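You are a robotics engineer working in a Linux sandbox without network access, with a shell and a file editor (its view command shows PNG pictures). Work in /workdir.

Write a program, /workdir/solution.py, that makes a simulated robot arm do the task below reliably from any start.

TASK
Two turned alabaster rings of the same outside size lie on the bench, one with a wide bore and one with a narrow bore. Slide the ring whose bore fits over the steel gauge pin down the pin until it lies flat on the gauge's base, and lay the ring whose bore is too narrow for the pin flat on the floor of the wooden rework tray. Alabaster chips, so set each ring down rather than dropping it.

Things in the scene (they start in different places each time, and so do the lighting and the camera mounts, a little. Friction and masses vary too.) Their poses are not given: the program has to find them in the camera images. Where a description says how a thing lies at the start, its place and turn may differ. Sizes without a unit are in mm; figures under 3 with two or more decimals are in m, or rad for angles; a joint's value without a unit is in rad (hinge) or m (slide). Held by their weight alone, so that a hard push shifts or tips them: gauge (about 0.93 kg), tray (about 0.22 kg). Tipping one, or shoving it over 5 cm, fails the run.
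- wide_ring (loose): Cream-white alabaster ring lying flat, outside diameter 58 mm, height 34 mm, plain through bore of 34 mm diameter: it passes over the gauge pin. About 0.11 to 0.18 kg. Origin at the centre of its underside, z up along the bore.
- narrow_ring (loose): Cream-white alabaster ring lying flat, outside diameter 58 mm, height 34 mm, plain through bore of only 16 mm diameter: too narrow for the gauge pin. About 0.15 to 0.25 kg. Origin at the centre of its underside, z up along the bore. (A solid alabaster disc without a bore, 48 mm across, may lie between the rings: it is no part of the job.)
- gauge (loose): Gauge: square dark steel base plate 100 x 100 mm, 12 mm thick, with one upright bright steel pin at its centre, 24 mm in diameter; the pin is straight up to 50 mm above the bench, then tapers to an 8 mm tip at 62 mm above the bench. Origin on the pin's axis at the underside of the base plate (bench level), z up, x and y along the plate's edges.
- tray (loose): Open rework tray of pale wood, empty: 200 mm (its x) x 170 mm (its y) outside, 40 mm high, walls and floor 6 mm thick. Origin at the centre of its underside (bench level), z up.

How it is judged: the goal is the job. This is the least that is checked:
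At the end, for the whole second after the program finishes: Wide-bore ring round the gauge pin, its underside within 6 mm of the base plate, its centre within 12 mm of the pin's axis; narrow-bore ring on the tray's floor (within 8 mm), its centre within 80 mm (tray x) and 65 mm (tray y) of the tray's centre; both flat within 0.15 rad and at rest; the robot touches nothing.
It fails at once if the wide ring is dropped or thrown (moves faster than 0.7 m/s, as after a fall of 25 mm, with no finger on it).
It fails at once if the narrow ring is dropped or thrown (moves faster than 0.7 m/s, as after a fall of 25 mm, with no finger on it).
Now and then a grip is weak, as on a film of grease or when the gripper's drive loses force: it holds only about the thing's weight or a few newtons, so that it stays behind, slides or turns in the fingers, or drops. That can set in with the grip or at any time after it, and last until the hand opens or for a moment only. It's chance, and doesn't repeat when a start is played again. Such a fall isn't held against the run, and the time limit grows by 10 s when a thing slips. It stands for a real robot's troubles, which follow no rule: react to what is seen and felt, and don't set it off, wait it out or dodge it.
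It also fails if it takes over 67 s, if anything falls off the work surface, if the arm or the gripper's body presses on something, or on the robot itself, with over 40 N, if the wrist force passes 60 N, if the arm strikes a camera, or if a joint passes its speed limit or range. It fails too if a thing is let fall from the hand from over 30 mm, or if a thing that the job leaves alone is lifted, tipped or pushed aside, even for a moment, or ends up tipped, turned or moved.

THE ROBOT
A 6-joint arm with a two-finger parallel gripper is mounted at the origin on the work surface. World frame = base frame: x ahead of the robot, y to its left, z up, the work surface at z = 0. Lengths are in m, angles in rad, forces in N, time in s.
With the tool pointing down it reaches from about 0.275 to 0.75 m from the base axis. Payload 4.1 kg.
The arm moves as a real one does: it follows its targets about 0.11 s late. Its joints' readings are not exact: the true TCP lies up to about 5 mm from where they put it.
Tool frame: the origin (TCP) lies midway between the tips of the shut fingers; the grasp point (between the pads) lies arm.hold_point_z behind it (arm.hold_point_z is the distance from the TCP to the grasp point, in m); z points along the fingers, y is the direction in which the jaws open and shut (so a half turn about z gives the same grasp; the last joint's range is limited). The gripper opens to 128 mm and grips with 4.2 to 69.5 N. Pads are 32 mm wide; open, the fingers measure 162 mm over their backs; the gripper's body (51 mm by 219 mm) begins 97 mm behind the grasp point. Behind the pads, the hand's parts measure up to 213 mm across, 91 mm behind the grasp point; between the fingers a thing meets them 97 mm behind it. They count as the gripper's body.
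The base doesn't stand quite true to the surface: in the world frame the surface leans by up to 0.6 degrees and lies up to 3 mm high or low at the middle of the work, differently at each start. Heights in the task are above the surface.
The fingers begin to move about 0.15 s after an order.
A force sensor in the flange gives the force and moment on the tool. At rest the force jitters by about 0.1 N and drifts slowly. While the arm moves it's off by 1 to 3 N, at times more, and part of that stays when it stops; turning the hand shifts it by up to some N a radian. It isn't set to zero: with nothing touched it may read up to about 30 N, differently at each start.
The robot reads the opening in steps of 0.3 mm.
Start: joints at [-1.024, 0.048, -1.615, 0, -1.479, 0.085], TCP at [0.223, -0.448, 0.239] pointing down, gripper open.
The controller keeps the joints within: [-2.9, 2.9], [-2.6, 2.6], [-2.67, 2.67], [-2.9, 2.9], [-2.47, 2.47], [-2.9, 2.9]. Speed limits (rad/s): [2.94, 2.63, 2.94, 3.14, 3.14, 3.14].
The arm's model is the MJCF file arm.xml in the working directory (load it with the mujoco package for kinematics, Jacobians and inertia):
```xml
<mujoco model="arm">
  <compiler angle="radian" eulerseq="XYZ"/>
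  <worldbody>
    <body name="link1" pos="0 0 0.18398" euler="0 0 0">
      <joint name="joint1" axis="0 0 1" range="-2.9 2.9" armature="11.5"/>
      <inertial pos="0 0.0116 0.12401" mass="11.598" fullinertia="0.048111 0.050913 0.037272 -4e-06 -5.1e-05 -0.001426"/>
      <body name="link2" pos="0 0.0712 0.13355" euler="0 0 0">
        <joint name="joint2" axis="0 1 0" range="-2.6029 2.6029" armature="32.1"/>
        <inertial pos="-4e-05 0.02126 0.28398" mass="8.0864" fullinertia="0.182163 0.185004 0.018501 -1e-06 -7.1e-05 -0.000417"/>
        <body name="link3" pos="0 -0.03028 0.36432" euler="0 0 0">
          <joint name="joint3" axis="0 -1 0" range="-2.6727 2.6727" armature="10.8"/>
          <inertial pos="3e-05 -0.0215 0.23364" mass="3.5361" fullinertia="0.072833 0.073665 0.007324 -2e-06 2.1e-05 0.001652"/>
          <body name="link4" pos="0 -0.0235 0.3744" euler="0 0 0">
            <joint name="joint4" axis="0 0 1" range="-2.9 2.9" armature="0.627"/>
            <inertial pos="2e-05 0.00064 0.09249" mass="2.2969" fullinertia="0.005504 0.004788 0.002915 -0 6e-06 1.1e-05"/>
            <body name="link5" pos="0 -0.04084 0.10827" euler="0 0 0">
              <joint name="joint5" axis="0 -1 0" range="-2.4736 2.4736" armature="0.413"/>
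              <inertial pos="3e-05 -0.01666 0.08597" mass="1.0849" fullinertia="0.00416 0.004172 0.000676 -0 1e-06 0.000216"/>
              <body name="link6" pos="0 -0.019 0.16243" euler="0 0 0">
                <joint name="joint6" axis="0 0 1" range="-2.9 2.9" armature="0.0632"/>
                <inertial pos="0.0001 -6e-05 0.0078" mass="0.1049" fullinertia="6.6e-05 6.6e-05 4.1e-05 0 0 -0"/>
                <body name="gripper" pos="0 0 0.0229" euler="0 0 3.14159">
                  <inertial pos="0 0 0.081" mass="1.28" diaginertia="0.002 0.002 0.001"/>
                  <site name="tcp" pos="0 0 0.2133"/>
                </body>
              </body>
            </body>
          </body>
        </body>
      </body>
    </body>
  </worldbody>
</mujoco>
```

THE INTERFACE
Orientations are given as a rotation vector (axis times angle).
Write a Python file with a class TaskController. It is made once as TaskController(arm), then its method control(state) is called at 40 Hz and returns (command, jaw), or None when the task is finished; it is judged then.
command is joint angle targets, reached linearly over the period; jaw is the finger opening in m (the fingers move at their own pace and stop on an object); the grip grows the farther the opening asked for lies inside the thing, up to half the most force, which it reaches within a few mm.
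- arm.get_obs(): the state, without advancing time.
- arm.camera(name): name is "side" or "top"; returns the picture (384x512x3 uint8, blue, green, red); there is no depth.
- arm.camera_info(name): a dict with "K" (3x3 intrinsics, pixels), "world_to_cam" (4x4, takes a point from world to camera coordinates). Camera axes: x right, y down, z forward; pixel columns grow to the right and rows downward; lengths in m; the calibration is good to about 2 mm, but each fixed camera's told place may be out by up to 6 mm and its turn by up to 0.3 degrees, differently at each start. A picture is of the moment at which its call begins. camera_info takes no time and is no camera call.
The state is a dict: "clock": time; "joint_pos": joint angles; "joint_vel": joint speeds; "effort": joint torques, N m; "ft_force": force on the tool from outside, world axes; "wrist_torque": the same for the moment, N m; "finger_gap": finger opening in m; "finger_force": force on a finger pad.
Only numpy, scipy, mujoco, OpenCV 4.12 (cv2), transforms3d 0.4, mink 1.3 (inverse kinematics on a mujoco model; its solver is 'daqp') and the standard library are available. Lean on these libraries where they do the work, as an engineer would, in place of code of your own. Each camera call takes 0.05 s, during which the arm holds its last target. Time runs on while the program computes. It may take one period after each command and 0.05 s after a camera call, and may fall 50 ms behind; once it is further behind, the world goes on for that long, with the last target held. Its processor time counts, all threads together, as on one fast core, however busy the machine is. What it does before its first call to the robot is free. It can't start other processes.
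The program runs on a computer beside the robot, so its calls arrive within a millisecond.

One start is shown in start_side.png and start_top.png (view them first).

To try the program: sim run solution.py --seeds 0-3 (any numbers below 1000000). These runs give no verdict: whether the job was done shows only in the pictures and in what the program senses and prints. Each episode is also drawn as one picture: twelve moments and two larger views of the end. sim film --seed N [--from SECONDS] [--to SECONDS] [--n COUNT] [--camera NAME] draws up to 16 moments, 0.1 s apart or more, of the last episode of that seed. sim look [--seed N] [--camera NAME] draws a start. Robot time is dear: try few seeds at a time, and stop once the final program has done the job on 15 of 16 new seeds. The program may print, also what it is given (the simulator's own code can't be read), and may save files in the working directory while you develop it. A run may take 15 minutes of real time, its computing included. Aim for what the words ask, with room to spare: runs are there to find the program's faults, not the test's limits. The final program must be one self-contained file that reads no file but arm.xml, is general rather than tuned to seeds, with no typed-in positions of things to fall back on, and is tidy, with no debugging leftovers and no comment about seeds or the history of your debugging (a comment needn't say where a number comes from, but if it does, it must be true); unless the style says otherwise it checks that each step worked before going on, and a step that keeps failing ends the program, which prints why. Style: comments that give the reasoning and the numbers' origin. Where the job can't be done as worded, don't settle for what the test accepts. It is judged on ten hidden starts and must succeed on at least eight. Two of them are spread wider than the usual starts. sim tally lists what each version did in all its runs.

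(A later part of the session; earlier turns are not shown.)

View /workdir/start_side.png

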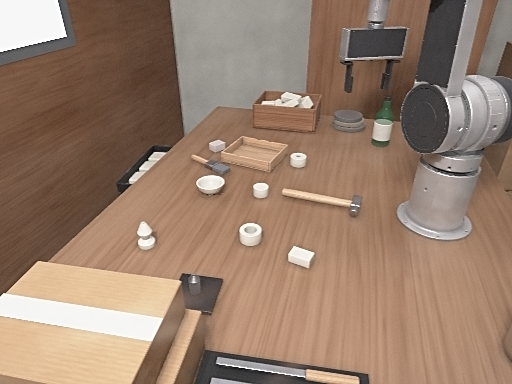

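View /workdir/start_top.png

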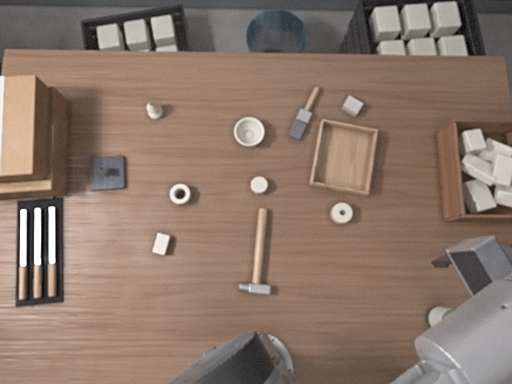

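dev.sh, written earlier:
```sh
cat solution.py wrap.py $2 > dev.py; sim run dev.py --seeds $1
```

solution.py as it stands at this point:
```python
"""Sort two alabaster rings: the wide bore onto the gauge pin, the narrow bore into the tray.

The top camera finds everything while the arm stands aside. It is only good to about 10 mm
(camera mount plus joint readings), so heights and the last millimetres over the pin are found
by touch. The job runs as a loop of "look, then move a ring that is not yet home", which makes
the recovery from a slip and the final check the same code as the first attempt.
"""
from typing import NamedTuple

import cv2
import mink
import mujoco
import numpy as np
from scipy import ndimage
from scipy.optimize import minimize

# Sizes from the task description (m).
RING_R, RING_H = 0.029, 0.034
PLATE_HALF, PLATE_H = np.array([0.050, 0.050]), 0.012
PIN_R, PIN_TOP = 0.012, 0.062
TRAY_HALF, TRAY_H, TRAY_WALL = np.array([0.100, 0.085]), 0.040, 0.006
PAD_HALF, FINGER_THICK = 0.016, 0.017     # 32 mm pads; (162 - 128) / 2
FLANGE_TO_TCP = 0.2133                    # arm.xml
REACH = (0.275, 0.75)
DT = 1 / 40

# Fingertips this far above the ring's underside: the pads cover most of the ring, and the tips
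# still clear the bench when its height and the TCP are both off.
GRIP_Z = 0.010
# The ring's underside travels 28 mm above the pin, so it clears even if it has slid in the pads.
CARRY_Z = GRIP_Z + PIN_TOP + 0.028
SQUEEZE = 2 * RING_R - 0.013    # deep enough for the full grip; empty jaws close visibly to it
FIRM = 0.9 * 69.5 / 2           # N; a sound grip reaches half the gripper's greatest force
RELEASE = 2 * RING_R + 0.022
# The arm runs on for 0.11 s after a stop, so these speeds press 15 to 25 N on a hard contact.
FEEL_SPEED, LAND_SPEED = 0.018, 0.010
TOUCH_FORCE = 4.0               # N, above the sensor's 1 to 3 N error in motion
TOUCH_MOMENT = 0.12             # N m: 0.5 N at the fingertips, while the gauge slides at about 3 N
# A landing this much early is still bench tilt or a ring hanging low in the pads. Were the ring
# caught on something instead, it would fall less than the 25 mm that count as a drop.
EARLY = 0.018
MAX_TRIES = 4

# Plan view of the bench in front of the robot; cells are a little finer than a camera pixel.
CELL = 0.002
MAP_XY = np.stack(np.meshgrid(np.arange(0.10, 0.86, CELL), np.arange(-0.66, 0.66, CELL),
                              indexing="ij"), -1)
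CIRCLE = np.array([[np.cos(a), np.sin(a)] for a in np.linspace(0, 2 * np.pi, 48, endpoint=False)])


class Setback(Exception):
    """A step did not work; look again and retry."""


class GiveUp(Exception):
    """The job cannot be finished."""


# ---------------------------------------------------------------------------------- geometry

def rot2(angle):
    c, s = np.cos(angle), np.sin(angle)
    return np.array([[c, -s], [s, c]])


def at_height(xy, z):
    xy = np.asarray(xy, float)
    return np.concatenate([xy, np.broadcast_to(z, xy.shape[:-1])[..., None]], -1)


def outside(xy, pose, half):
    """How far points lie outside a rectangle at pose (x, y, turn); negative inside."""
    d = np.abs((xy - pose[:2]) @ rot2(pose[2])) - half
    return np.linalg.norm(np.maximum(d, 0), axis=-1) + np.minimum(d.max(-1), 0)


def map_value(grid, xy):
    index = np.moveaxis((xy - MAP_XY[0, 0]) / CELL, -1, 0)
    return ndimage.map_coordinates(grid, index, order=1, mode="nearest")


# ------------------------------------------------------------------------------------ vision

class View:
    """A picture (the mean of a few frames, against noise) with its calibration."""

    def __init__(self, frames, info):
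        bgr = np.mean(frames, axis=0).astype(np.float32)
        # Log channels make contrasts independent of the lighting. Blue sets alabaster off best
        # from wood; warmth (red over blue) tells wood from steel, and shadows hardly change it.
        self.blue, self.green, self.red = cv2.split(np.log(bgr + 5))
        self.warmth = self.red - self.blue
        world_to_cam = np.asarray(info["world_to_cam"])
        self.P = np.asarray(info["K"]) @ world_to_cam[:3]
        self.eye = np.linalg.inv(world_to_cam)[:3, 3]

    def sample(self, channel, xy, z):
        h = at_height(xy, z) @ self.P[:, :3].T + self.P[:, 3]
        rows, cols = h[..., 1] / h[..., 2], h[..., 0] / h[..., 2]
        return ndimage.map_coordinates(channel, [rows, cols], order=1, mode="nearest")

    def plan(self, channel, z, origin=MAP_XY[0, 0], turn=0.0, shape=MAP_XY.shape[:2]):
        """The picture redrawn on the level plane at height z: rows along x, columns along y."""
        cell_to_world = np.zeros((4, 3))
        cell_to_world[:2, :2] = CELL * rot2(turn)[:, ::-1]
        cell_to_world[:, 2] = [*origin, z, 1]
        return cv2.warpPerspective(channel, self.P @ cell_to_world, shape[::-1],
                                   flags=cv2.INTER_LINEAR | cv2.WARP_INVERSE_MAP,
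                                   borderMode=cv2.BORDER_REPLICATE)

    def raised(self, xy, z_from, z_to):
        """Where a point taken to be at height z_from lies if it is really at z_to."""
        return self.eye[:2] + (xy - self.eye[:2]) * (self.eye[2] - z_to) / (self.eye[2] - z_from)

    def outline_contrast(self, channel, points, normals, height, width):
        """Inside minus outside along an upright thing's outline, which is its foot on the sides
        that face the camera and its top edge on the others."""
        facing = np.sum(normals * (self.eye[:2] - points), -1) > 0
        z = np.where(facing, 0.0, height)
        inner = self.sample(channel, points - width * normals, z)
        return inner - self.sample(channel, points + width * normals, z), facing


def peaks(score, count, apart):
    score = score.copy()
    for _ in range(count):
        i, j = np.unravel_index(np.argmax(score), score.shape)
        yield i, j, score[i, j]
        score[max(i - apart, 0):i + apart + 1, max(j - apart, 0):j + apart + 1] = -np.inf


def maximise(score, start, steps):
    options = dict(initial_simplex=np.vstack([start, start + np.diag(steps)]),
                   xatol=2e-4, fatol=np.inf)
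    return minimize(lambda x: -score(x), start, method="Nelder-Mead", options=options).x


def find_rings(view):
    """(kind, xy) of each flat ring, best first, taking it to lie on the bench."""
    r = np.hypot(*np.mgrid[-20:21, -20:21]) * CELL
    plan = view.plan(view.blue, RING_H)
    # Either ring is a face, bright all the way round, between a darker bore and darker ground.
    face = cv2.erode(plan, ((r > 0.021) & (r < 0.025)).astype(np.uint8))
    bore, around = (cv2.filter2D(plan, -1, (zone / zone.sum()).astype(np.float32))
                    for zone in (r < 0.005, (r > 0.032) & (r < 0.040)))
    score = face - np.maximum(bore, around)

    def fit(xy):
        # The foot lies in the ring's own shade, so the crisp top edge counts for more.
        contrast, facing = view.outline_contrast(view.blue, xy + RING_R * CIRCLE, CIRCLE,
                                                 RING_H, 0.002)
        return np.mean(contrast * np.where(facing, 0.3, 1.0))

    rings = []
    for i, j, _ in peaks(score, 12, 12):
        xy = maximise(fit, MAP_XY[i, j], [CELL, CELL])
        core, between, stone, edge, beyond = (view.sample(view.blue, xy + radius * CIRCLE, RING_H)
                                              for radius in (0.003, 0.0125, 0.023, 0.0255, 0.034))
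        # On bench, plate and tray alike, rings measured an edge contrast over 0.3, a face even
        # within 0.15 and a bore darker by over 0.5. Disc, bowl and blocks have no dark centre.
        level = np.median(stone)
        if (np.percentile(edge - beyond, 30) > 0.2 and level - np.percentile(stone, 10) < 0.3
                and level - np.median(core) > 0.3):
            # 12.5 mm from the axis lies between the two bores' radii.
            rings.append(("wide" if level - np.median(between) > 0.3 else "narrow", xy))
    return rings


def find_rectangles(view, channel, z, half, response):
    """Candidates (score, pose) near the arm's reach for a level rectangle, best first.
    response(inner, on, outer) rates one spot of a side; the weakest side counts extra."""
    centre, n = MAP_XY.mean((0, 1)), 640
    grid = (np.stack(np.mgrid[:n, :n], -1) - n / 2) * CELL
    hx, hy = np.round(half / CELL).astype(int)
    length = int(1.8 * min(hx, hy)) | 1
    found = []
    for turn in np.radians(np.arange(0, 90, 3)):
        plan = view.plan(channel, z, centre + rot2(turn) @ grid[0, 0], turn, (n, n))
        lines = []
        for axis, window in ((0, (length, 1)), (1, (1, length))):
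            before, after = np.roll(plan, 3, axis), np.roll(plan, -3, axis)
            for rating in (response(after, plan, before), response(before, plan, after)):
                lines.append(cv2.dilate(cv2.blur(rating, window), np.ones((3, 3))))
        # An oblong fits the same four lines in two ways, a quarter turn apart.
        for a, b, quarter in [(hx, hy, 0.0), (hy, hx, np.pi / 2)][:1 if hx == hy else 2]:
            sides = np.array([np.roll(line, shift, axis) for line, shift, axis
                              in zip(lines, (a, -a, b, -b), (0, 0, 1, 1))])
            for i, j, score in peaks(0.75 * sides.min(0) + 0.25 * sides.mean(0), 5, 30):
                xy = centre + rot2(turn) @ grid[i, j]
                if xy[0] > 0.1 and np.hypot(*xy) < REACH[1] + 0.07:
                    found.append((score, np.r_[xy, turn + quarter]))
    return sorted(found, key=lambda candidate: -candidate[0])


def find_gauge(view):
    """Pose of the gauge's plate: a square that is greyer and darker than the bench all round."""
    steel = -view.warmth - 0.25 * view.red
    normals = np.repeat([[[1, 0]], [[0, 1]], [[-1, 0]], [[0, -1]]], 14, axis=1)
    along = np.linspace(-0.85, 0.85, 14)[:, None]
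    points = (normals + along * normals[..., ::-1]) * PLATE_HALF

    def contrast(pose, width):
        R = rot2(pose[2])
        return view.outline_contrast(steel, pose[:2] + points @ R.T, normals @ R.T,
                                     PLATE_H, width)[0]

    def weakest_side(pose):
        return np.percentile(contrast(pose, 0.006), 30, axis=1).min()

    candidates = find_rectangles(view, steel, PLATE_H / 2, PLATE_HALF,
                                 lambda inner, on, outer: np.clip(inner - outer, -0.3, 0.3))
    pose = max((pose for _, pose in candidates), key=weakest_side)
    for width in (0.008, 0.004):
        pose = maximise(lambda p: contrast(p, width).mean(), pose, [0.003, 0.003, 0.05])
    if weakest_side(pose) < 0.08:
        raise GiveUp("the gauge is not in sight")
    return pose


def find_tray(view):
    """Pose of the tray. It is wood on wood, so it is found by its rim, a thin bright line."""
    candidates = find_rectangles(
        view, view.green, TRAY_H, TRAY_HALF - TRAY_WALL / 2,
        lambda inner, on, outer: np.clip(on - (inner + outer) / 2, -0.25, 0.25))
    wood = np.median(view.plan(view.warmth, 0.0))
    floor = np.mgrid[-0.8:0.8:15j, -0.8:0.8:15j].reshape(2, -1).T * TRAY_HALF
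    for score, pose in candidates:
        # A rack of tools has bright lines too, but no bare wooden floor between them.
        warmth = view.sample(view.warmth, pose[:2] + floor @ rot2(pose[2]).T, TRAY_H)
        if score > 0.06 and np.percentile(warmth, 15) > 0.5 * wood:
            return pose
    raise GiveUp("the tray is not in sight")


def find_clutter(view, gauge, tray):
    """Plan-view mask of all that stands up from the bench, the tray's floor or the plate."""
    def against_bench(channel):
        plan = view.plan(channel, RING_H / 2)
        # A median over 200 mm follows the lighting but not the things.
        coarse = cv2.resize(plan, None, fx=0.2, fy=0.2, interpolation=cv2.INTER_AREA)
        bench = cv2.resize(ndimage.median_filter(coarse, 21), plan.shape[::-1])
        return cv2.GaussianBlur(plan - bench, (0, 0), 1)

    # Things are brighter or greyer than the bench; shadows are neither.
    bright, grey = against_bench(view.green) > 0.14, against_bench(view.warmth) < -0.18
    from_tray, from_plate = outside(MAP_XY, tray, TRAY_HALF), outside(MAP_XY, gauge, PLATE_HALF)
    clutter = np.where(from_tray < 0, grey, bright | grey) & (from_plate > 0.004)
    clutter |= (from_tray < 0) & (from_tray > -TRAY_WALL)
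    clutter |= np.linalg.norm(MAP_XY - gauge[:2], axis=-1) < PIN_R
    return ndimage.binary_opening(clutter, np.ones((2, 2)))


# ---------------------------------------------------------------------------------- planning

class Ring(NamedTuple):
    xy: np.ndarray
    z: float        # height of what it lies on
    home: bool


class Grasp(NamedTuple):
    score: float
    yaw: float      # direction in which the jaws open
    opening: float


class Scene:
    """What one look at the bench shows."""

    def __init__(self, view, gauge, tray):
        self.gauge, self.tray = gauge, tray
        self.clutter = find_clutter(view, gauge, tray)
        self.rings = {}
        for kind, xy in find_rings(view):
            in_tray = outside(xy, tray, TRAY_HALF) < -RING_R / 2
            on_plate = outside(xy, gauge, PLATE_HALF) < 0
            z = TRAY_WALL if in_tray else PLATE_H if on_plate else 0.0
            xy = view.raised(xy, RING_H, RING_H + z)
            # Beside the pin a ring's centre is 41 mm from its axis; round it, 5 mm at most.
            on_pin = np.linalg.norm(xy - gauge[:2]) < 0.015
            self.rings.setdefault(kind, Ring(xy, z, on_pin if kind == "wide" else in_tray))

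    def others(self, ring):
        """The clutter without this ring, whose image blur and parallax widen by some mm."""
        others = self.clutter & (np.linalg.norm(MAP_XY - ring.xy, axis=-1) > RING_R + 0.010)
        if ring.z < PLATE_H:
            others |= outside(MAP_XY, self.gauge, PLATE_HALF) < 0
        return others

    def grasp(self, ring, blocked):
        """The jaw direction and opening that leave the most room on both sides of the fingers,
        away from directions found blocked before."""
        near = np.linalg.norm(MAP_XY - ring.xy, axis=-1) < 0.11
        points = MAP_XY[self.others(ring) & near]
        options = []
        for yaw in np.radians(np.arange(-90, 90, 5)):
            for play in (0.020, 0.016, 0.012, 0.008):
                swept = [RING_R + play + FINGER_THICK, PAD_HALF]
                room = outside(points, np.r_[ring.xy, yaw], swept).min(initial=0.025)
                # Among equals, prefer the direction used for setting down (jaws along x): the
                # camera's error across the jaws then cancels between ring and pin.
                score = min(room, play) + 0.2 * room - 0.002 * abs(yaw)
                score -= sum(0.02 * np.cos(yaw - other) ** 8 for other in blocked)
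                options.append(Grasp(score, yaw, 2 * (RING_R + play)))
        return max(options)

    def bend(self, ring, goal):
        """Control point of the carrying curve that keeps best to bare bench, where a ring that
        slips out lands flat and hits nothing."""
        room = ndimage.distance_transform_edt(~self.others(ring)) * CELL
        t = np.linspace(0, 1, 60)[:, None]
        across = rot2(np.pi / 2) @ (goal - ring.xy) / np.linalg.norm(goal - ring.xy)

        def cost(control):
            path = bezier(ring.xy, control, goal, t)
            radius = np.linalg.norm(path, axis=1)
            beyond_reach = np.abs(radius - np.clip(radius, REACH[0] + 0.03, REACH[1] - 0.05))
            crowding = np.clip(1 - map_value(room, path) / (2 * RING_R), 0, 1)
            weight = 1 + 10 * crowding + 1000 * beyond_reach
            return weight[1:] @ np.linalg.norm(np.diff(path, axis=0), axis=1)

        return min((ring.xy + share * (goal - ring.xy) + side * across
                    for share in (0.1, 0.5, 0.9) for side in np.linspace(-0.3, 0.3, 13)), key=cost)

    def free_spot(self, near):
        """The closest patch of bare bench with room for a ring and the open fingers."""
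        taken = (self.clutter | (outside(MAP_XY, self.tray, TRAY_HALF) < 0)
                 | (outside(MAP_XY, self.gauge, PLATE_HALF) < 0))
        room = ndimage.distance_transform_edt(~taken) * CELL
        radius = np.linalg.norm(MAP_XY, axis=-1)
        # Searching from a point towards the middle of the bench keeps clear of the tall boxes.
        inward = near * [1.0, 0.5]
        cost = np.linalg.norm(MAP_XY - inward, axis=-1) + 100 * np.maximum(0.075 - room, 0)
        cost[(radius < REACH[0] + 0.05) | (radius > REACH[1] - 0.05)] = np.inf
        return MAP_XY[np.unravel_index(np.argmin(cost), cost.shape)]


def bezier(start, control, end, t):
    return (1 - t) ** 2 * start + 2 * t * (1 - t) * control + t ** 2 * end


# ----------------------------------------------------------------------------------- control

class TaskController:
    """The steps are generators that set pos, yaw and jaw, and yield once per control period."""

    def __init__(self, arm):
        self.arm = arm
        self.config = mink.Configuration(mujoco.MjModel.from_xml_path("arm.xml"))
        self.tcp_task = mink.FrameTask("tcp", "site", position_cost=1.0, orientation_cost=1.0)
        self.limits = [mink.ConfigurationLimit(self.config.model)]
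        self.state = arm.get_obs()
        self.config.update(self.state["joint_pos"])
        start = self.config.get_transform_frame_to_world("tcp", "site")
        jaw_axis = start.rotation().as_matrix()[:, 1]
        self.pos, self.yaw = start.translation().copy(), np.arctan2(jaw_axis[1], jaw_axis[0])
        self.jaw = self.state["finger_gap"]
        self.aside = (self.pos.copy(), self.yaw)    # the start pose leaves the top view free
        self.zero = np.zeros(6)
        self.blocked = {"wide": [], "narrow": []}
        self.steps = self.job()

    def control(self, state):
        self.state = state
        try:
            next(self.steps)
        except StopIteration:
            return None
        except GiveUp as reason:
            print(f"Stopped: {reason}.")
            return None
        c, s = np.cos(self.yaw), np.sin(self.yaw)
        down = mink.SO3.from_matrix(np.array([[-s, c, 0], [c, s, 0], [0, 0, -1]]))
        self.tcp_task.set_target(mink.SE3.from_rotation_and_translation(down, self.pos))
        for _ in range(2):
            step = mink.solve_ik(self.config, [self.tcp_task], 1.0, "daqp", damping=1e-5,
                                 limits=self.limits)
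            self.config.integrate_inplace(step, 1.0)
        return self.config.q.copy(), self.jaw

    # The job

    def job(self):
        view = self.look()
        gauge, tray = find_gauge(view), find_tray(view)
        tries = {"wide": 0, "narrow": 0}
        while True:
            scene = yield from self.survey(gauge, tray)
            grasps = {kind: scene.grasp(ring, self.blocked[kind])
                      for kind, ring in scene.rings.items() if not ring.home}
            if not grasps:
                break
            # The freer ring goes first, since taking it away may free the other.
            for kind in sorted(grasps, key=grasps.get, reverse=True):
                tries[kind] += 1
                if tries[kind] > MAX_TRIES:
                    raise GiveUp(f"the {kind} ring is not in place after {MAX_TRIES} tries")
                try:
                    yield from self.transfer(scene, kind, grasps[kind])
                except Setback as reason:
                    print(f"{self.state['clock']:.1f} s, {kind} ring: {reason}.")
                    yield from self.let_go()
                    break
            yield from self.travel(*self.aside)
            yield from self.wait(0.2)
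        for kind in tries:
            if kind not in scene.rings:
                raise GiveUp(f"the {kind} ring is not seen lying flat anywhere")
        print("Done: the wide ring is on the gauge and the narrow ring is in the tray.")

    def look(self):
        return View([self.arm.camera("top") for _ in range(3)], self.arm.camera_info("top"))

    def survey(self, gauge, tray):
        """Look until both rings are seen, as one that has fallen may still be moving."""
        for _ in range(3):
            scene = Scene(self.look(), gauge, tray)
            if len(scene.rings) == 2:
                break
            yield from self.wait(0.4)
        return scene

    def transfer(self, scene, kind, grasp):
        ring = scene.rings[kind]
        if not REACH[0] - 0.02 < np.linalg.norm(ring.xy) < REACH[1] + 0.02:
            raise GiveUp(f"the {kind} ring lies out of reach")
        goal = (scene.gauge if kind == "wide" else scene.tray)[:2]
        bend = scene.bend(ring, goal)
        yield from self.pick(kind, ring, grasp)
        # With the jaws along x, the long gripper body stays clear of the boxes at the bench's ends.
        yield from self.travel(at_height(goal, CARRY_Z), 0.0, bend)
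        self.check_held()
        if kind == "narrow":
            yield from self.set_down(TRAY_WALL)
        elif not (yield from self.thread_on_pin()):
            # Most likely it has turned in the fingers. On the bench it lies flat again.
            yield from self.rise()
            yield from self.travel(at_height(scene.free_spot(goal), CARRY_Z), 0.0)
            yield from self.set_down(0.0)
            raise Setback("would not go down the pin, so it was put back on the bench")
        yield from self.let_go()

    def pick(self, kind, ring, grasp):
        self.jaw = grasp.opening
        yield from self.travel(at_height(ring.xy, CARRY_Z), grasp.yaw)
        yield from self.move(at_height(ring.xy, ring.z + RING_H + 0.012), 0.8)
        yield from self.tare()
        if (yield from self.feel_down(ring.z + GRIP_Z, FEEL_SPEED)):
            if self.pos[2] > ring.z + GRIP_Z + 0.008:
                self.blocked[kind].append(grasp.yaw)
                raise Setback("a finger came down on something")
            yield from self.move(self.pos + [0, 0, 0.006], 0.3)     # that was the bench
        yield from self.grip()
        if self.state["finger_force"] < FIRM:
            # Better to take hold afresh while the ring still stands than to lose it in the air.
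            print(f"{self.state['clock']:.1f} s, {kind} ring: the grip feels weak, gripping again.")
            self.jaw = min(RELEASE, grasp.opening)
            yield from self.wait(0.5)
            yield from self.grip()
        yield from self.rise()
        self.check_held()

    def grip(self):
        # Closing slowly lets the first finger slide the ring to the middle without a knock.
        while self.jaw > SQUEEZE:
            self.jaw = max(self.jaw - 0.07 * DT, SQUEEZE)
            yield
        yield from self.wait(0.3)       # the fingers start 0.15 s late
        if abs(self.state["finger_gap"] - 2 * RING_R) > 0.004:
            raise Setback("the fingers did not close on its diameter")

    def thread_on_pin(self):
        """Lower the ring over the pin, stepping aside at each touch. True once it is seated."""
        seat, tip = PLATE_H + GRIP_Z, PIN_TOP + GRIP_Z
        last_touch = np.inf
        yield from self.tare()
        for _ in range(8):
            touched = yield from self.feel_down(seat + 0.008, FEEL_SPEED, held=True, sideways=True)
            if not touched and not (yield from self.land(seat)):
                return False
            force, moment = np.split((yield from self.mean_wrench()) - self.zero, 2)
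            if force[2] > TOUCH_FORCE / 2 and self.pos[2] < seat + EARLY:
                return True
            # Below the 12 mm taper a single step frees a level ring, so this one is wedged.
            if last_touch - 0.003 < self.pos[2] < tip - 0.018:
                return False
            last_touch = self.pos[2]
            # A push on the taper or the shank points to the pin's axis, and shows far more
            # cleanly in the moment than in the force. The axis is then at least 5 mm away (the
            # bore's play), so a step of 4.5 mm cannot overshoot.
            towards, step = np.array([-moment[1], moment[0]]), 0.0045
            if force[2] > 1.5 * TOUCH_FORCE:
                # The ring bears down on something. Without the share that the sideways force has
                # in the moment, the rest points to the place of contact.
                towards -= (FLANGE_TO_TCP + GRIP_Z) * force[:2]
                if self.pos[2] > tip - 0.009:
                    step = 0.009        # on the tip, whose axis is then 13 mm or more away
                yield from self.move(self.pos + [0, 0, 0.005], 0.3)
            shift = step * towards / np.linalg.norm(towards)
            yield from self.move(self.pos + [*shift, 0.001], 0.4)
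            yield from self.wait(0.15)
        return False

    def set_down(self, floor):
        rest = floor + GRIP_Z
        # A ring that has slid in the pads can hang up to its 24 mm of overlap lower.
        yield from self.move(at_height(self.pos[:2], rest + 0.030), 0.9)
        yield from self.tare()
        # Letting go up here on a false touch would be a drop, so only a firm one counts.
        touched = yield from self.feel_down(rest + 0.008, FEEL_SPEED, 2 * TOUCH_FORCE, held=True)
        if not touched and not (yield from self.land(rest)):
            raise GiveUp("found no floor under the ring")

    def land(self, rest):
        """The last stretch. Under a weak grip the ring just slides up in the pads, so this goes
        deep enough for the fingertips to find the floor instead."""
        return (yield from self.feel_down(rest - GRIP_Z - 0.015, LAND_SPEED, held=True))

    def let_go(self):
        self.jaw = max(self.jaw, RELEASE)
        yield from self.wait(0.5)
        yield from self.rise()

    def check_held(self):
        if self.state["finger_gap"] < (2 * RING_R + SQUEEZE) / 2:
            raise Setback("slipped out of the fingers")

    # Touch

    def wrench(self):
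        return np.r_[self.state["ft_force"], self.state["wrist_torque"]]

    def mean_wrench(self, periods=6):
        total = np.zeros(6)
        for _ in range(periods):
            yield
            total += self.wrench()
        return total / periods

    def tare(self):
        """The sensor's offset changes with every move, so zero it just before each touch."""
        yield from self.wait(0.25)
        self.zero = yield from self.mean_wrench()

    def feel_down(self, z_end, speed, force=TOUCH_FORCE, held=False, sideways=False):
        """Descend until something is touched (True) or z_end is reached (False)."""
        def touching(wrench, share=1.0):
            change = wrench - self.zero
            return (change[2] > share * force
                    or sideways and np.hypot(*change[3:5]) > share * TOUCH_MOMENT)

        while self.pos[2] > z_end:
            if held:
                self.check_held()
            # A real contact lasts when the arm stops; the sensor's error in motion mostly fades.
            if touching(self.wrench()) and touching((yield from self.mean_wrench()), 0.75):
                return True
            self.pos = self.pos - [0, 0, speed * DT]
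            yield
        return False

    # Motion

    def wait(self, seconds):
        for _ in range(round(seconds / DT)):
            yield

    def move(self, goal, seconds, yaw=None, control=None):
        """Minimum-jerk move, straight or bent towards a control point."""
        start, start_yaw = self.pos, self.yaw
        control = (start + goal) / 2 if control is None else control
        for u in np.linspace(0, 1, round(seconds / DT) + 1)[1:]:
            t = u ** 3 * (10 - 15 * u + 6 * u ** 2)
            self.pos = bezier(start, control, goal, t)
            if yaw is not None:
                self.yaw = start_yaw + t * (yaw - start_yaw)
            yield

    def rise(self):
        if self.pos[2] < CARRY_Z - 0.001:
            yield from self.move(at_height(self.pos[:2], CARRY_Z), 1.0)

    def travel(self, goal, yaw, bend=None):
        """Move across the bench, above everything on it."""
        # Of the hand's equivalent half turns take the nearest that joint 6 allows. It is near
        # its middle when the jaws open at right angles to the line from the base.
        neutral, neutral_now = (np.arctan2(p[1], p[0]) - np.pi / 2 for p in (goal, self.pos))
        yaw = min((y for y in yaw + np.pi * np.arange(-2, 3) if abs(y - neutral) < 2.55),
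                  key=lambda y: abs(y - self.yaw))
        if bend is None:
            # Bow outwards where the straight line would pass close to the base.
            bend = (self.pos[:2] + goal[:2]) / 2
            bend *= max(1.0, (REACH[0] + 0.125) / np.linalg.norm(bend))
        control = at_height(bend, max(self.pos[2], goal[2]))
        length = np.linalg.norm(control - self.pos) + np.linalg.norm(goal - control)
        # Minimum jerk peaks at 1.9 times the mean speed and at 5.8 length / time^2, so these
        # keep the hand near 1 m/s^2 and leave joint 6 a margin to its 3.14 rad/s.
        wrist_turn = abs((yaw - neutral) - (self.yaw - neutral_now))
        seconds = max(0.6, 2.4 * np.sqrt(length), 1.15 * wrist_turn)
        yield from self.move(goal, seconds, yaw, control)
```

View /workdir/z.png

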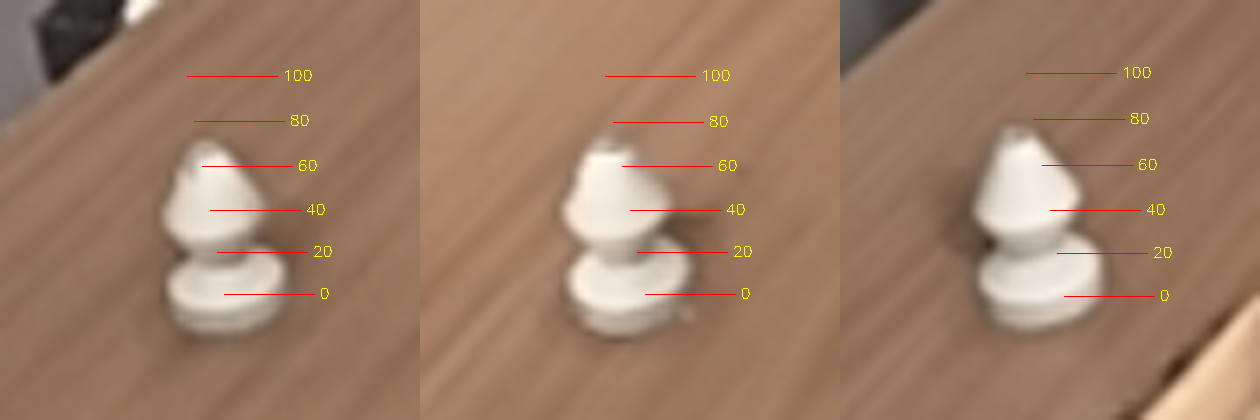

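```bash
cd /workdir; python - <<'E'
s=open('solution.py').read()
def rep(a,b):
    global s
    assert s.count(a)==1,a
    s=s.replace(a,b)
rep("RELEASE = 2 * RING_R + 0.022\n","RELEASE = 2 * RING_R + 0.016    # frees the ring, yet the fingers barely overhang the plate\n")
rep("self.jaw = min(RELEASE, grasp.opening)","self.jaw = RELEASE")
rep('''    return (1 - t) ** 2 * start + 2 * t * (1 - t) * control + t ** 2 * end


# ----------------------------------------------------------------------------------- control''','''XXX''')
rep('''def bezier(start, control, end, t):
XXX''','''# ----------------------------------------------------------------------------------- control''')
rep('''def map_value(''','''def bezier(start, control, end, t):
    return (1 - t) ** 2 * start + 2 * t * (1 - t) * control + t ** 2 * end


def map_value(''')
open('solution.py','w').write(s)
E
sim run solution.py --seeds 5000-5007
```

```text
seed 5000: ran (34.3 s, 1.05 s of it while the program computed)
  peaks (forces smoothed over 0.04 s; joint_speed as a share of its limit): {'wrist_N': 16.25, 'joint_speed': 0.58}
  printed:
    Done: the wide ring is on the gauge and the narrow ring is in the tray.
seed 5001: ran (32.87 s, 1.0 s of it while the program computed)
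  peaks (forces smoothed over 0.04 s; joint_speed as a share of its limit): {'wrist_N': 18.55, 'joint_speed': 0.6}
  printed:
    Done: the wide ring is on the gauge and the narrow ring is in the tray.
seed 5002: ran (38.62 s, 0.89 s of it while the program computed)
  peaks (forces smoothed over 0.04 s; joint_speed as a share of its limit): {'wrist_N': 17.13, 'joint_speed': 0.65}
  printed:
    Done: the wide ring is on the gauge and the narrow ring is in the tray.
seed 5003: ran (33.67 s, 0.95 s of it while the program computed)
  peaks (forces smoothed over 0.04 s; joint_speed as a share of its limit): {'wrist_N': 18.99, 'joint_speed': 0.59}
  printed:
    Done: the wide ring is on the gauge and the narrow ring is in the tray.
seed 5004: ran (34.85 s, 0.92 s of it while the program computed)
  peaks (forces smoothed over 0.04 s; joint_speed as a share of its limit): {'wrist_N': 16.68, 'joint_speed': 0.63}
  printed:
    Done: the wide ring is on the gauge and the narrow ring is in the tray.
seed 5005: ran (33.35 s, 0.8 s of it while the program computed)
  peaks (forces smoothed over 0.04 s; joint_speed as a share of its limit): {'wrist_N': 15.87, 'joint_speed': 0.63}
  printed:
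    Done: the wide ring is on the gauge and the narrow ring is in the tray.
seed 5006: ran (34.76 s, 0.93 s of it while the program computed)
  peaks (forces smoothed over 0.04 s; joint_speed as a share of its limit): {'wrist_N': 15.47, 'joint_speed': 0.55}
  printed:
    Done: the wide ring is on the gauge and the narrow ring is in the tray.
seed 5007: ran (34.24 s, 0.89 s of it while the program computed)
  peaks (forces smoothed over 0.04 s; joint_speed as a share of its limit): {'wrist_N': 17.44, 'joint_speed': 0.58}
  printed:
    Done: the wide ring is on the gauge and the narrow ring is in the tray.
seed 5000 drawn, picture: /workdir/pics/film_76_5000.png
seed 5001 drawn, picture: /workdir/pics/film_76_5001.png
seed 5002 drawn, picture: /workdir/pics/film_76_5002.png
seed 5003 drawn, picture: /workdir/pics/film_76_5003.png
seed 5004 drawn, picture: /workdir/pics/film_76_5004.png
seed 5005 drawn, picture: /workdir/pics/film_76_5005.png
seed 5006 drawn, picture: /workdir/pics/film_76_5006.png
seed 5007 drawn, picture: /workdir/pics/film_76_5007.png
8 run
```

```bash
cd /workdir; sim run solution.py --seeds 5008-5015; python - <<'E'
import cv2,glob,numpy as np
for k in range(2):
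    ims=[]
    for s in range(5000+8*k,5008+8*k):
        im=cv2.imread(glob.glob(f'pics/film_*_{s}.png')[0]); e=im[745:1045].copy(); e=np.hstack([e[:,30:530],e[:,700:1020]]); cv2.putText(e,str(s),(5,290),0,.7,(0,255,255),2); ims.append(e)
    cv2.imwrite(f'z{k}.png',np.vstack([np.hstack(ims[i:i+2]) for i in range(0,8,2)]))
E
```

View /workdir/z0.png

View /workdir/z1.png

```text
seed 5008: ran (33.33 s, 1.01 s of it while the program computed)
  peaks (forces smoothed over 0.04 s; joint_speed as a share of its limit): {'wrist_N': 20.59, 'joint_speed': 0.56}
  printed:
    Done: the wide ring is on the gauge and the narrow ring is in the tray.
seed 5009: ran (33.42 s, 1.09 s of it while the program computed)
  peaks (forces smoothed over 0.04 s; joint_speed as a share of its limit): {'wrist_N': 16.51, 'joint_speed': 0.59}
  printed:
    Done: the wide ring is on the gauge and the narrow ring is in the tray.
seed 5010: ran (33.54 s, 1.04 s of it while the program computed)
  peaks (forces smoothed over 0.04 s; joint_speed as a share of its limit): {'wrist_N': 19.94, 'joint_speed': 0.61}
  printed:
    Done: the wide ring is on the gauge and the narrow ring is in the tray.
seed 5011: ran (34.88 s, 0.88 s of it while the program computed)
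  peaks (forces smoothed over 0.04 s; joint_speed as a share of its limit): {'wrist_N': 18.3, 'joint_speed': 0.62}
  printed:
    Done: the wide ring is on the gauge and the narrow ring is in the tray.
seed 5012: ran (34.41 s, 1.01 s of it while the program computed)
  peaks (forces smoothed over 0.04 s; joint_speed as a share of its limit): {'wrist_N': 17.2, 'joint_speed': 0.68}
  printed:
    Done: the wide ring is on the gauge and the narrow ring is in the tray.
seed 5013: ran (34.48 s, 0.96 s of it while the program computed)
  peaks (forces smoothed over 0.04 s; joint_speed as a share of its limit): {'wrist_N': 16.42, 'joint_speed': 0.59}
  printed:
    Done: the wide ring is on the gauge and the narrow ring is in the tray.
seed 5014: ran (33.04 s, 0.87 s of it while the program computed)
  peaks (forces smoothed over 0.04 s; joint_speed as a share of its limit): {'wrist_N': 16.78, 'joint_speed': 0.6}
  printed:
    Done: the wide ring is on the gauge and the narrow ring is in the tray.
seed 5015: ran (34.28 s, 0.88 s of it while the program computed)
  peaks (forces smoothed over 0.04 s; joint_speed as a share of its limit): {'wrist_N': 18.41, 'joint_speed': 0.58}
  printed:
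    Done: the wide ring is on the gauge and the narrow ring is in the tray.
seed 5008 drawn, picture: /workdir/pics/film_84_5008.png
seed 5009 drawn, picture: /workdir/pics/film_84_5009.png
seed 5010 drawn, picture: /workdir/pics/film_84_5010.png
seed 5011 drawn, picture: /workdir/pics/film_84_5011.png
seed 5012 drawn, picture: /workdir/pics/film_84_5012.png
seed 5013 drawn, picture: /workdir/pics/film_84_5013.png
seed 5014 drawn, picture: /workdir/pics/film_84_5014.png
seed 5015 drawn, picture: /workdir/pics/film_84_5015.png
8 run
```

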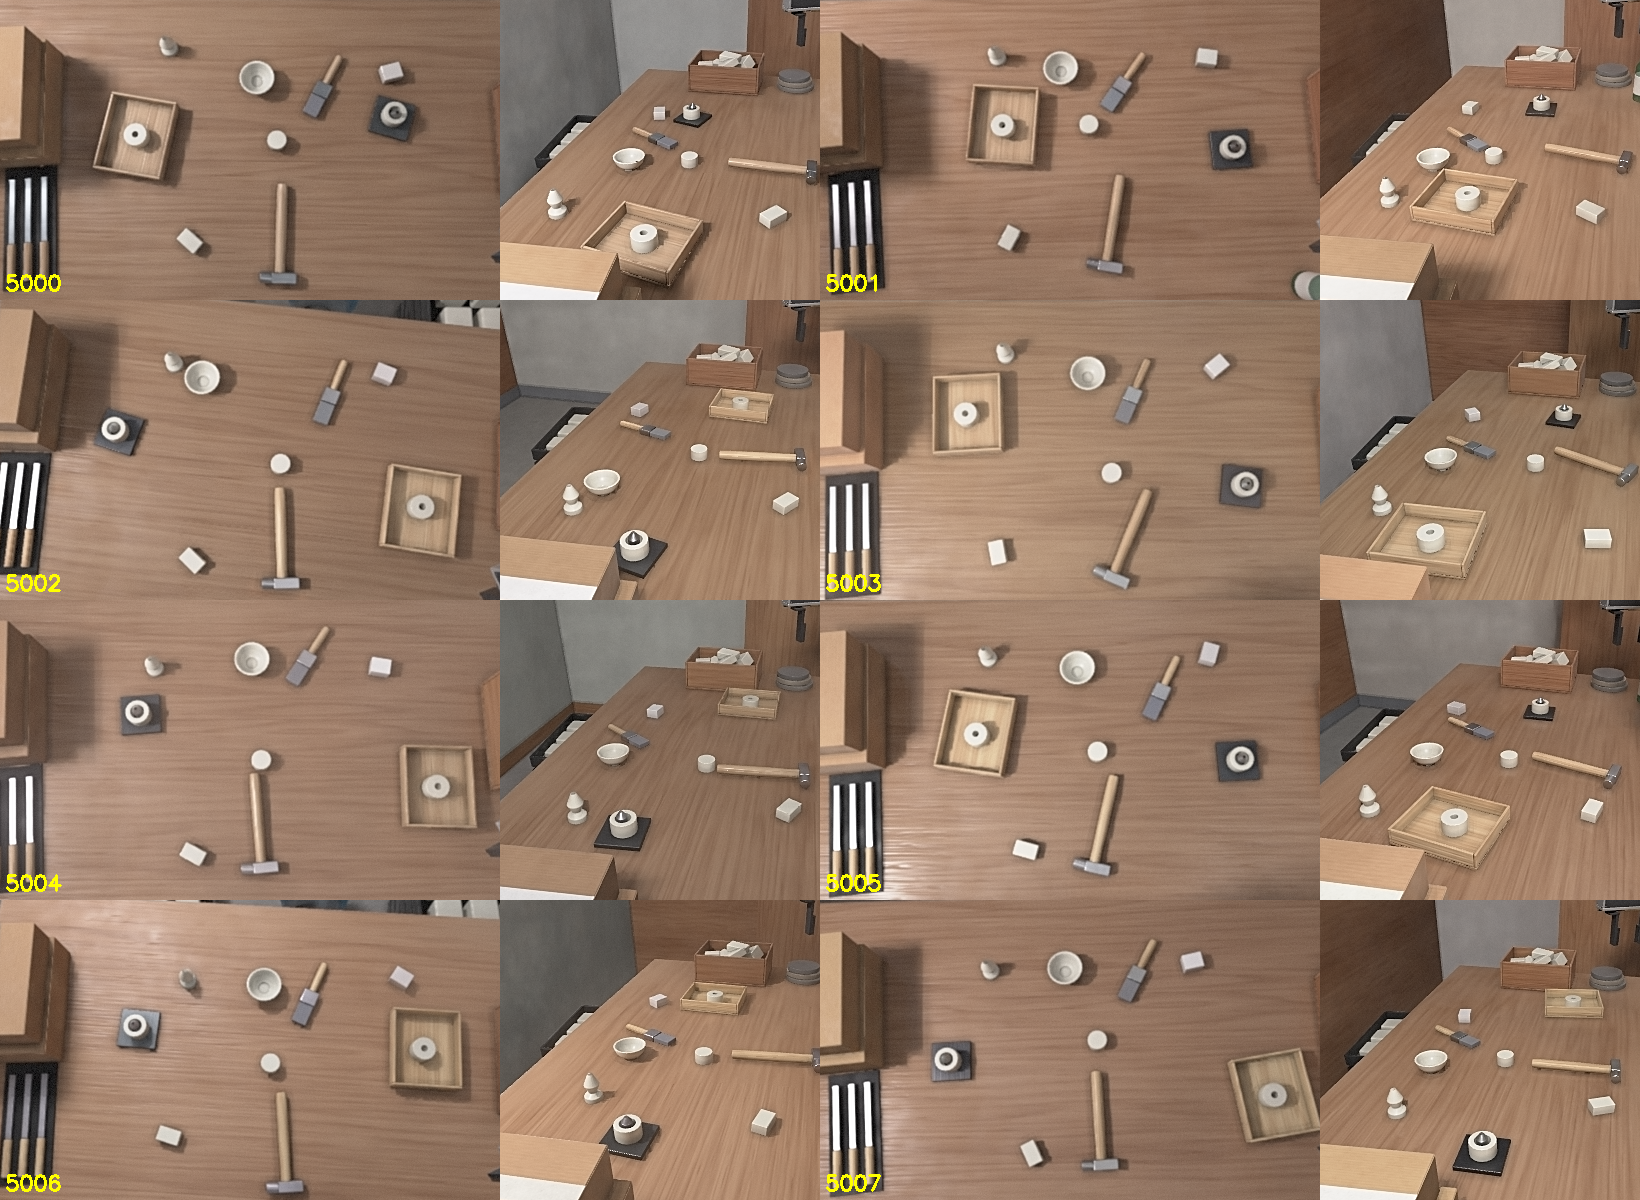

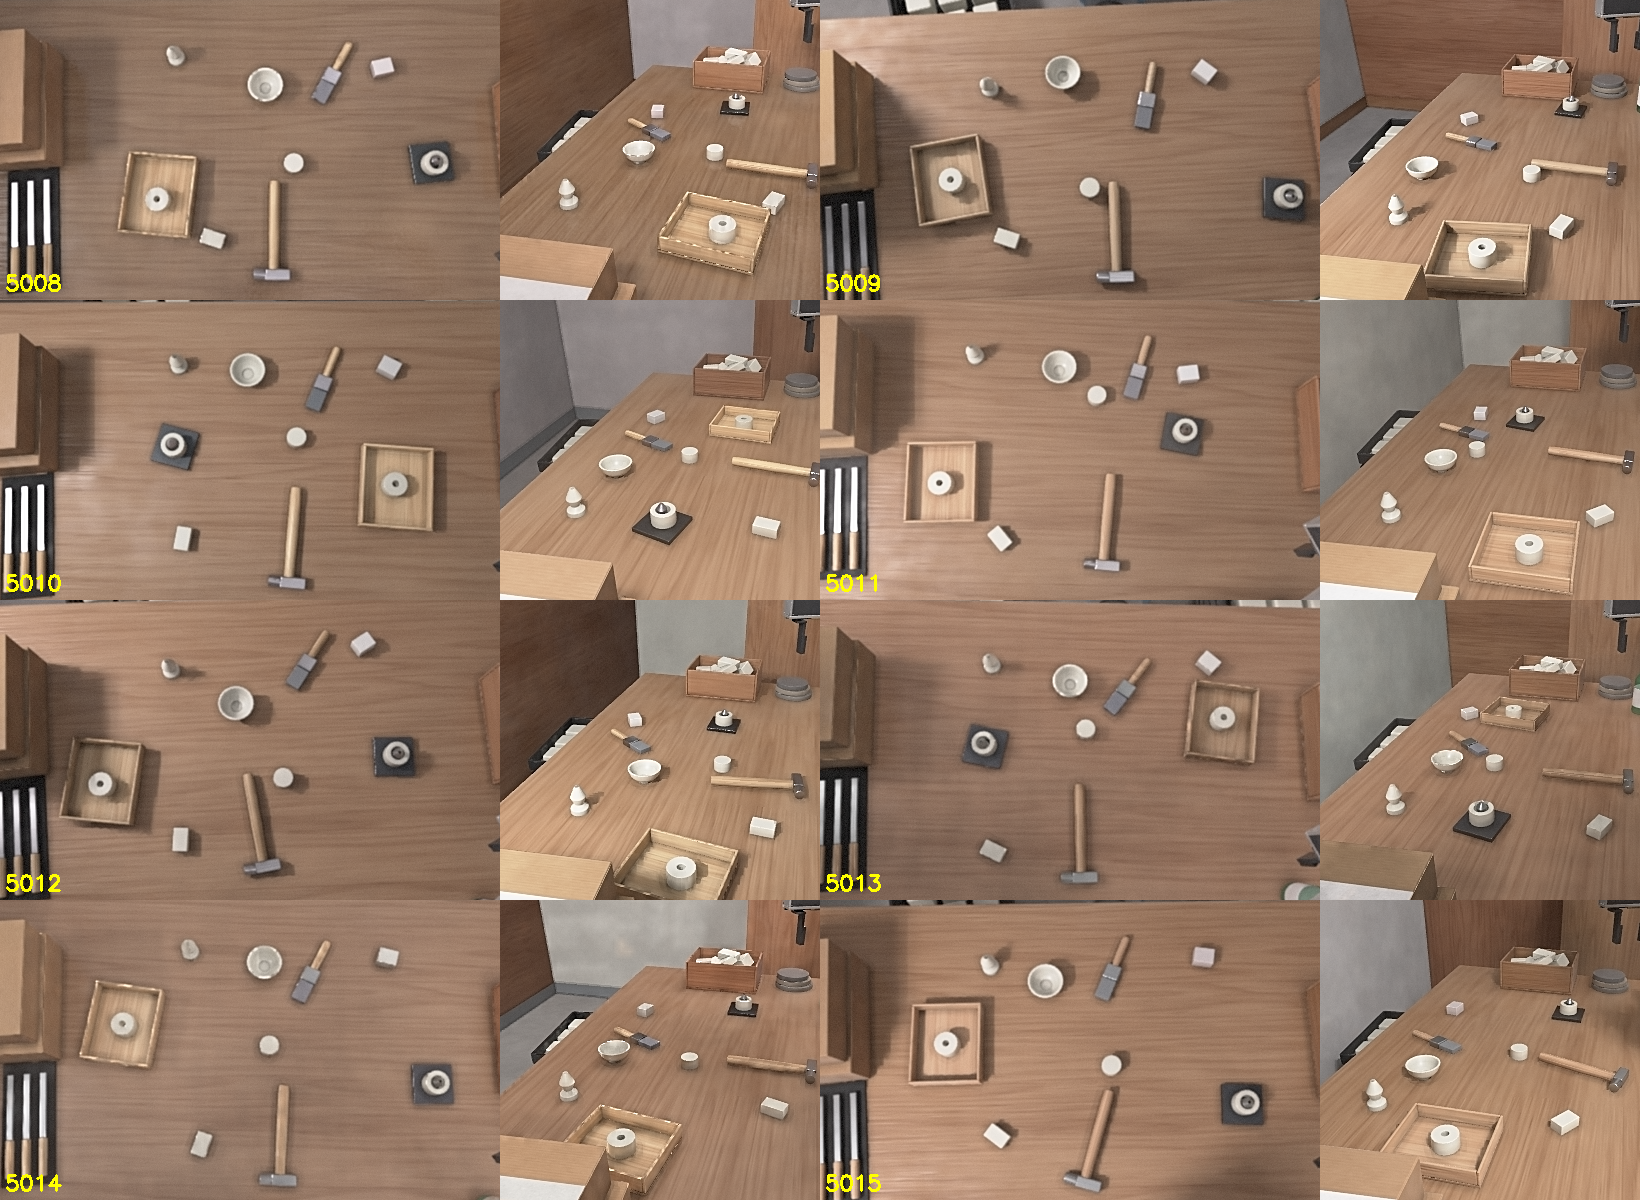

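```bash
cd /workdir; for s in $(seq 5000 5015); do sim look --seed $s --camera top >/dev/null; done; python - <<'E'
import cv2,glob,numpy as np
ims=[]
for s in range(5000,5016):
    e=cv2.imread(glob.glob(f'pics/film_*_{s}.png')[0])[675:1125,:600]; e=cv2.resize(e,(512,384),interpolation=cv2.INTER_AREA); b=cv2.imread(f'pics/look_{s}.png')
    g=lambda x:cv2.GaussianBlur(cv2.cvtColor(x,cv2.COLOR_BGR2GRAY).astype(np.float32),(0,0),1.2)
    a,c=g(e),g(b); d=(np.abs(a*np.median(c/a)-c)*5).clip(0,255).astype(np.uint8)[60:330,50:470].copy(); cv2.putText(d,str(s),(5,260),0,.6,255); ims.append(d)
cv2.imwrite('z.png',np.vstack([np.hstack(ims[i:i+4]) for i in range(0,16,4)]))
E
sim film --seed 5002 --from 8 --to 38 --n 16 --camera side; sim tally
```

View /workdir/z.png

View /workdir/pics/film_76_5002.png

```text
picture: /workdir/pics/part_0_5002.png
version 1, grab.py: 4 runs, on seeds 0-3; peak wrist force 0 N, highest fall 0 mm, largest shift of a thing to be left alone 0 mm
version 2, grab.py: 36 runs, on seeds 0-35; peak wrist force 0 N, highest fall 0 mm, largest shift of a thing to be left alone 0 mm
version 3, exp1.py: 1 runs, on seeds 1; peak wrist force 24 N, highest fall 0 mm, largest shift of a thing to be left alone 0 mm
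version 4, dev.py: 12 runs, on seeds 0-11; peak wrist force 18 N, highest fall 0 mm, largest shift of a thing to be left alone 0 mm
version 5, dev.py: 4 runs, on seeds 12-15; peak wrist force 23 N, highest fall 0 mm, largest shift of a thing to be left alone 0 mm
version 6, dev.py: 1 runs, on seeds 16; peak wrist force 24 N, highest fall 0 mm, largest shift of a thing to be left alone 0 mm
version 7, dev.py: 1 runs, on seeds 17; peak wrist force 17 N, highest fall 1 mm, largest shift of a thing to be left alone 0 mm
version 8, dev.py: 1 runs, on seeds 19; peak wrist force 21 N, highest fall 4 mm, largest shift of a thing to be left alone 0 mm
version 9, dev.py: 8 runs, on seeds 100-107; peak wrist force 21 N, highest fall 0 mm, largest shift of a thing to be left alone 0 mm
version 10, solution.py as it stands: 16 runs, on seeds 5000-5015; peak wrist force 21 N, highest fall 0 mm, largest shift of a thing to be left alone 0 mm
[ WARN:0@0.107] global loadsave.cpp:275 findDecoder imread_('pics/look_5000.png'): can't open/read file: check file path/integrity
Traceback (most recent call last):
  File "<stdin>", line 6, in <module>
  File "<stdin>", line 5, in <lambda>
cv2.error: OpenCV(4.12.0) /io/opencv/modules/imgproc/src/color.cpp:199: error: (-215:Assertion failed) !_src.empty() in function 'cvtColor'
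```

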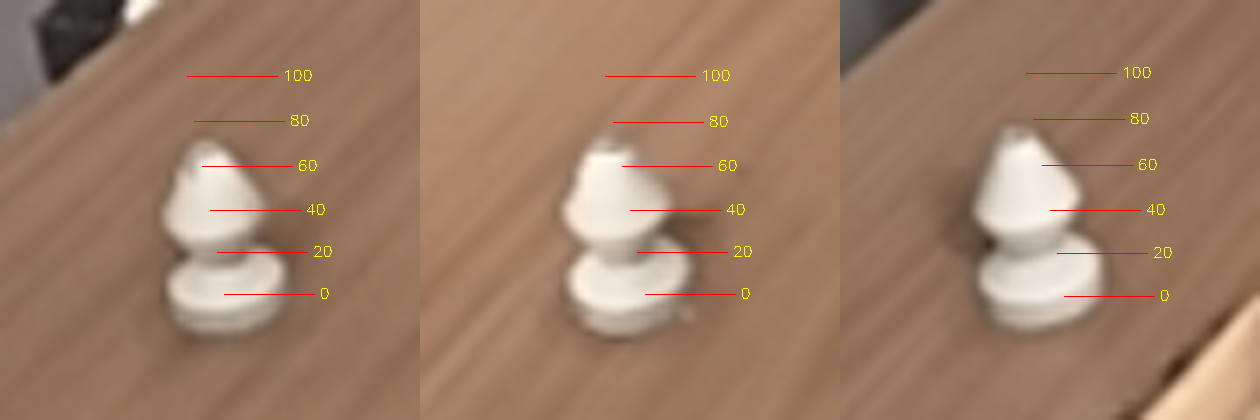

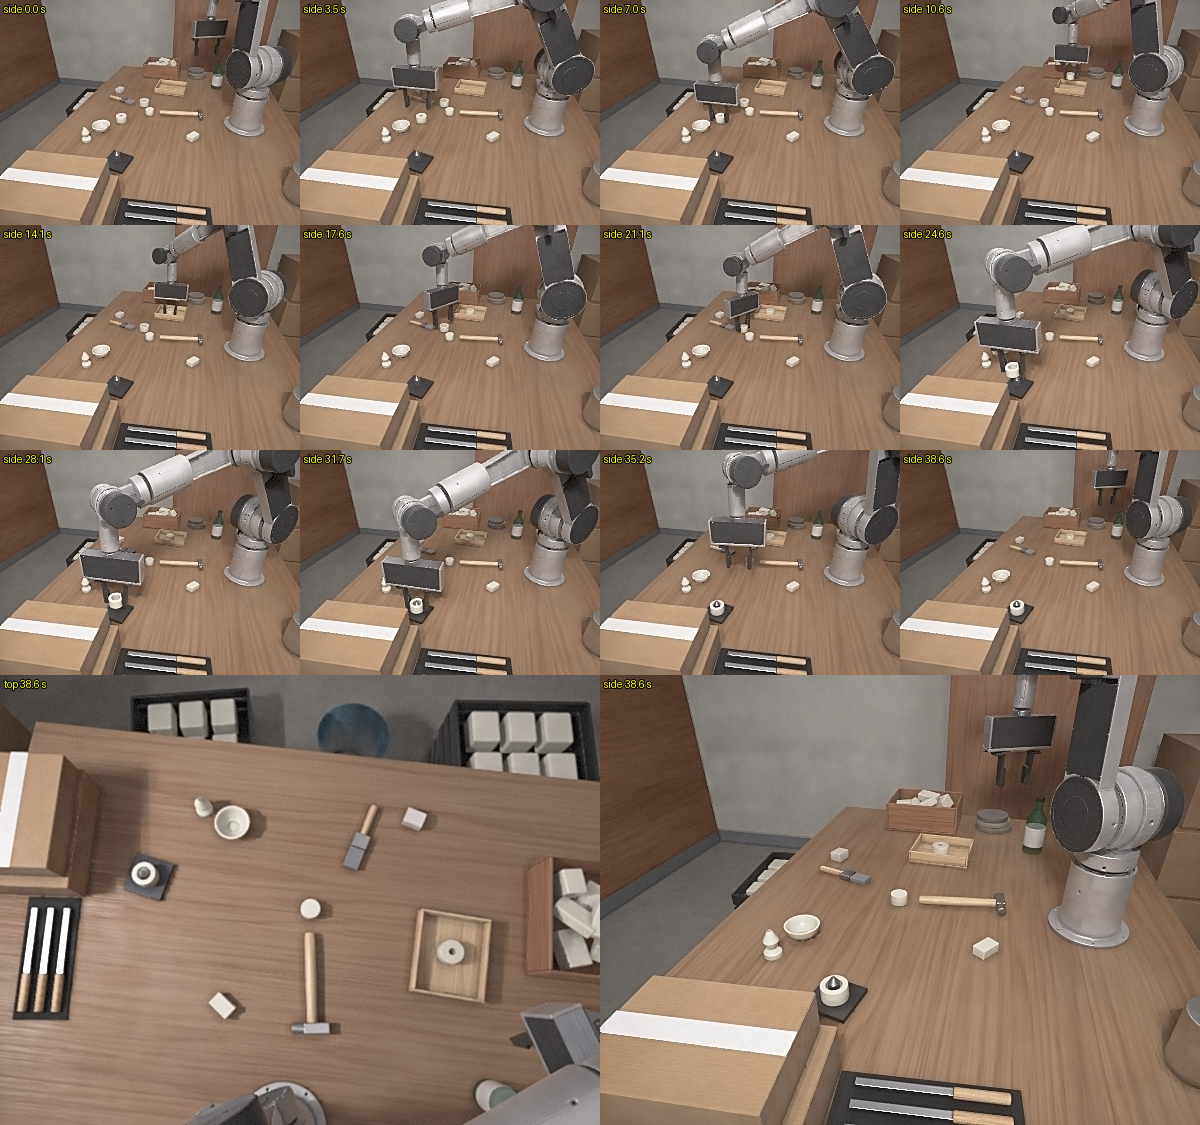

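```bash
cd /workdir; rm -rf data looks logs oldlogs __pycache__ an.py an2.py dev.py dev.sh ends.py exp.pkl exp1.py grab.py inj*.py t[1-7].py vis.py wrap.py z*.png; ls; sim tally solution.py
```

```text
arm.xml
pics
solution.py
start_side.png
start_top.png
version 1, grab.py: 4 runs, on seeds 0-3; peak wrist force 0 N, highest fall 0 mm, largest shift of a thing to be left alone 0 mm
version 2, grab.py: 36 runs, on seeds 0-35; peak wrist force 0 N, highest fall 0 mm, largest shift of a thing to be left alone 0 mm
version 3, exp1.py: 1 runs, on seeds 1; peak wrist force 24 N, highest fall 0 mm, largest shift of a thing to be left alone 0 mm
version 4, dev.py: 12 runs, on seeds 0-11; peak wrist force 18 N, highest fall 0 mm, largest shift of a thing to be left alone 0 mm
version 5, dev.py: 4 runs, on seeds 12-15; peak wrist force 23 N, highest fall 0 mm, largest shift of a thing to be left alone 0 mm
version 6, dev.py: 1 runs, on seeds 16; peak wrist force 24 N, highest fall 0 mm, largest shift of a thing to be left alone 0 mm
version 7, dev.py: 1 runs, on seeds 17; peak wrist force 17 N, highest fall 1 mm, largest shift of a thing to be left alone 0 mm
version 8, dev.py: 1 runs, on seeds 19; peak wrist force 21 N, highest fall 4 mm, largest shift of a thing to be left alone 0 mm
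version 9, dev.py: 8 runs, on seeds 100-107; peak wrist force 21 N, highest fall 0 mm, largest shift of a thing to be left alone 0 mm
version 10, solution.py as it stands: 16 runs, on seeds 5000-5015; peak wrist force 21 N, highest fall 0 mm, largest shift of a thing to be left alone 0 mm
```

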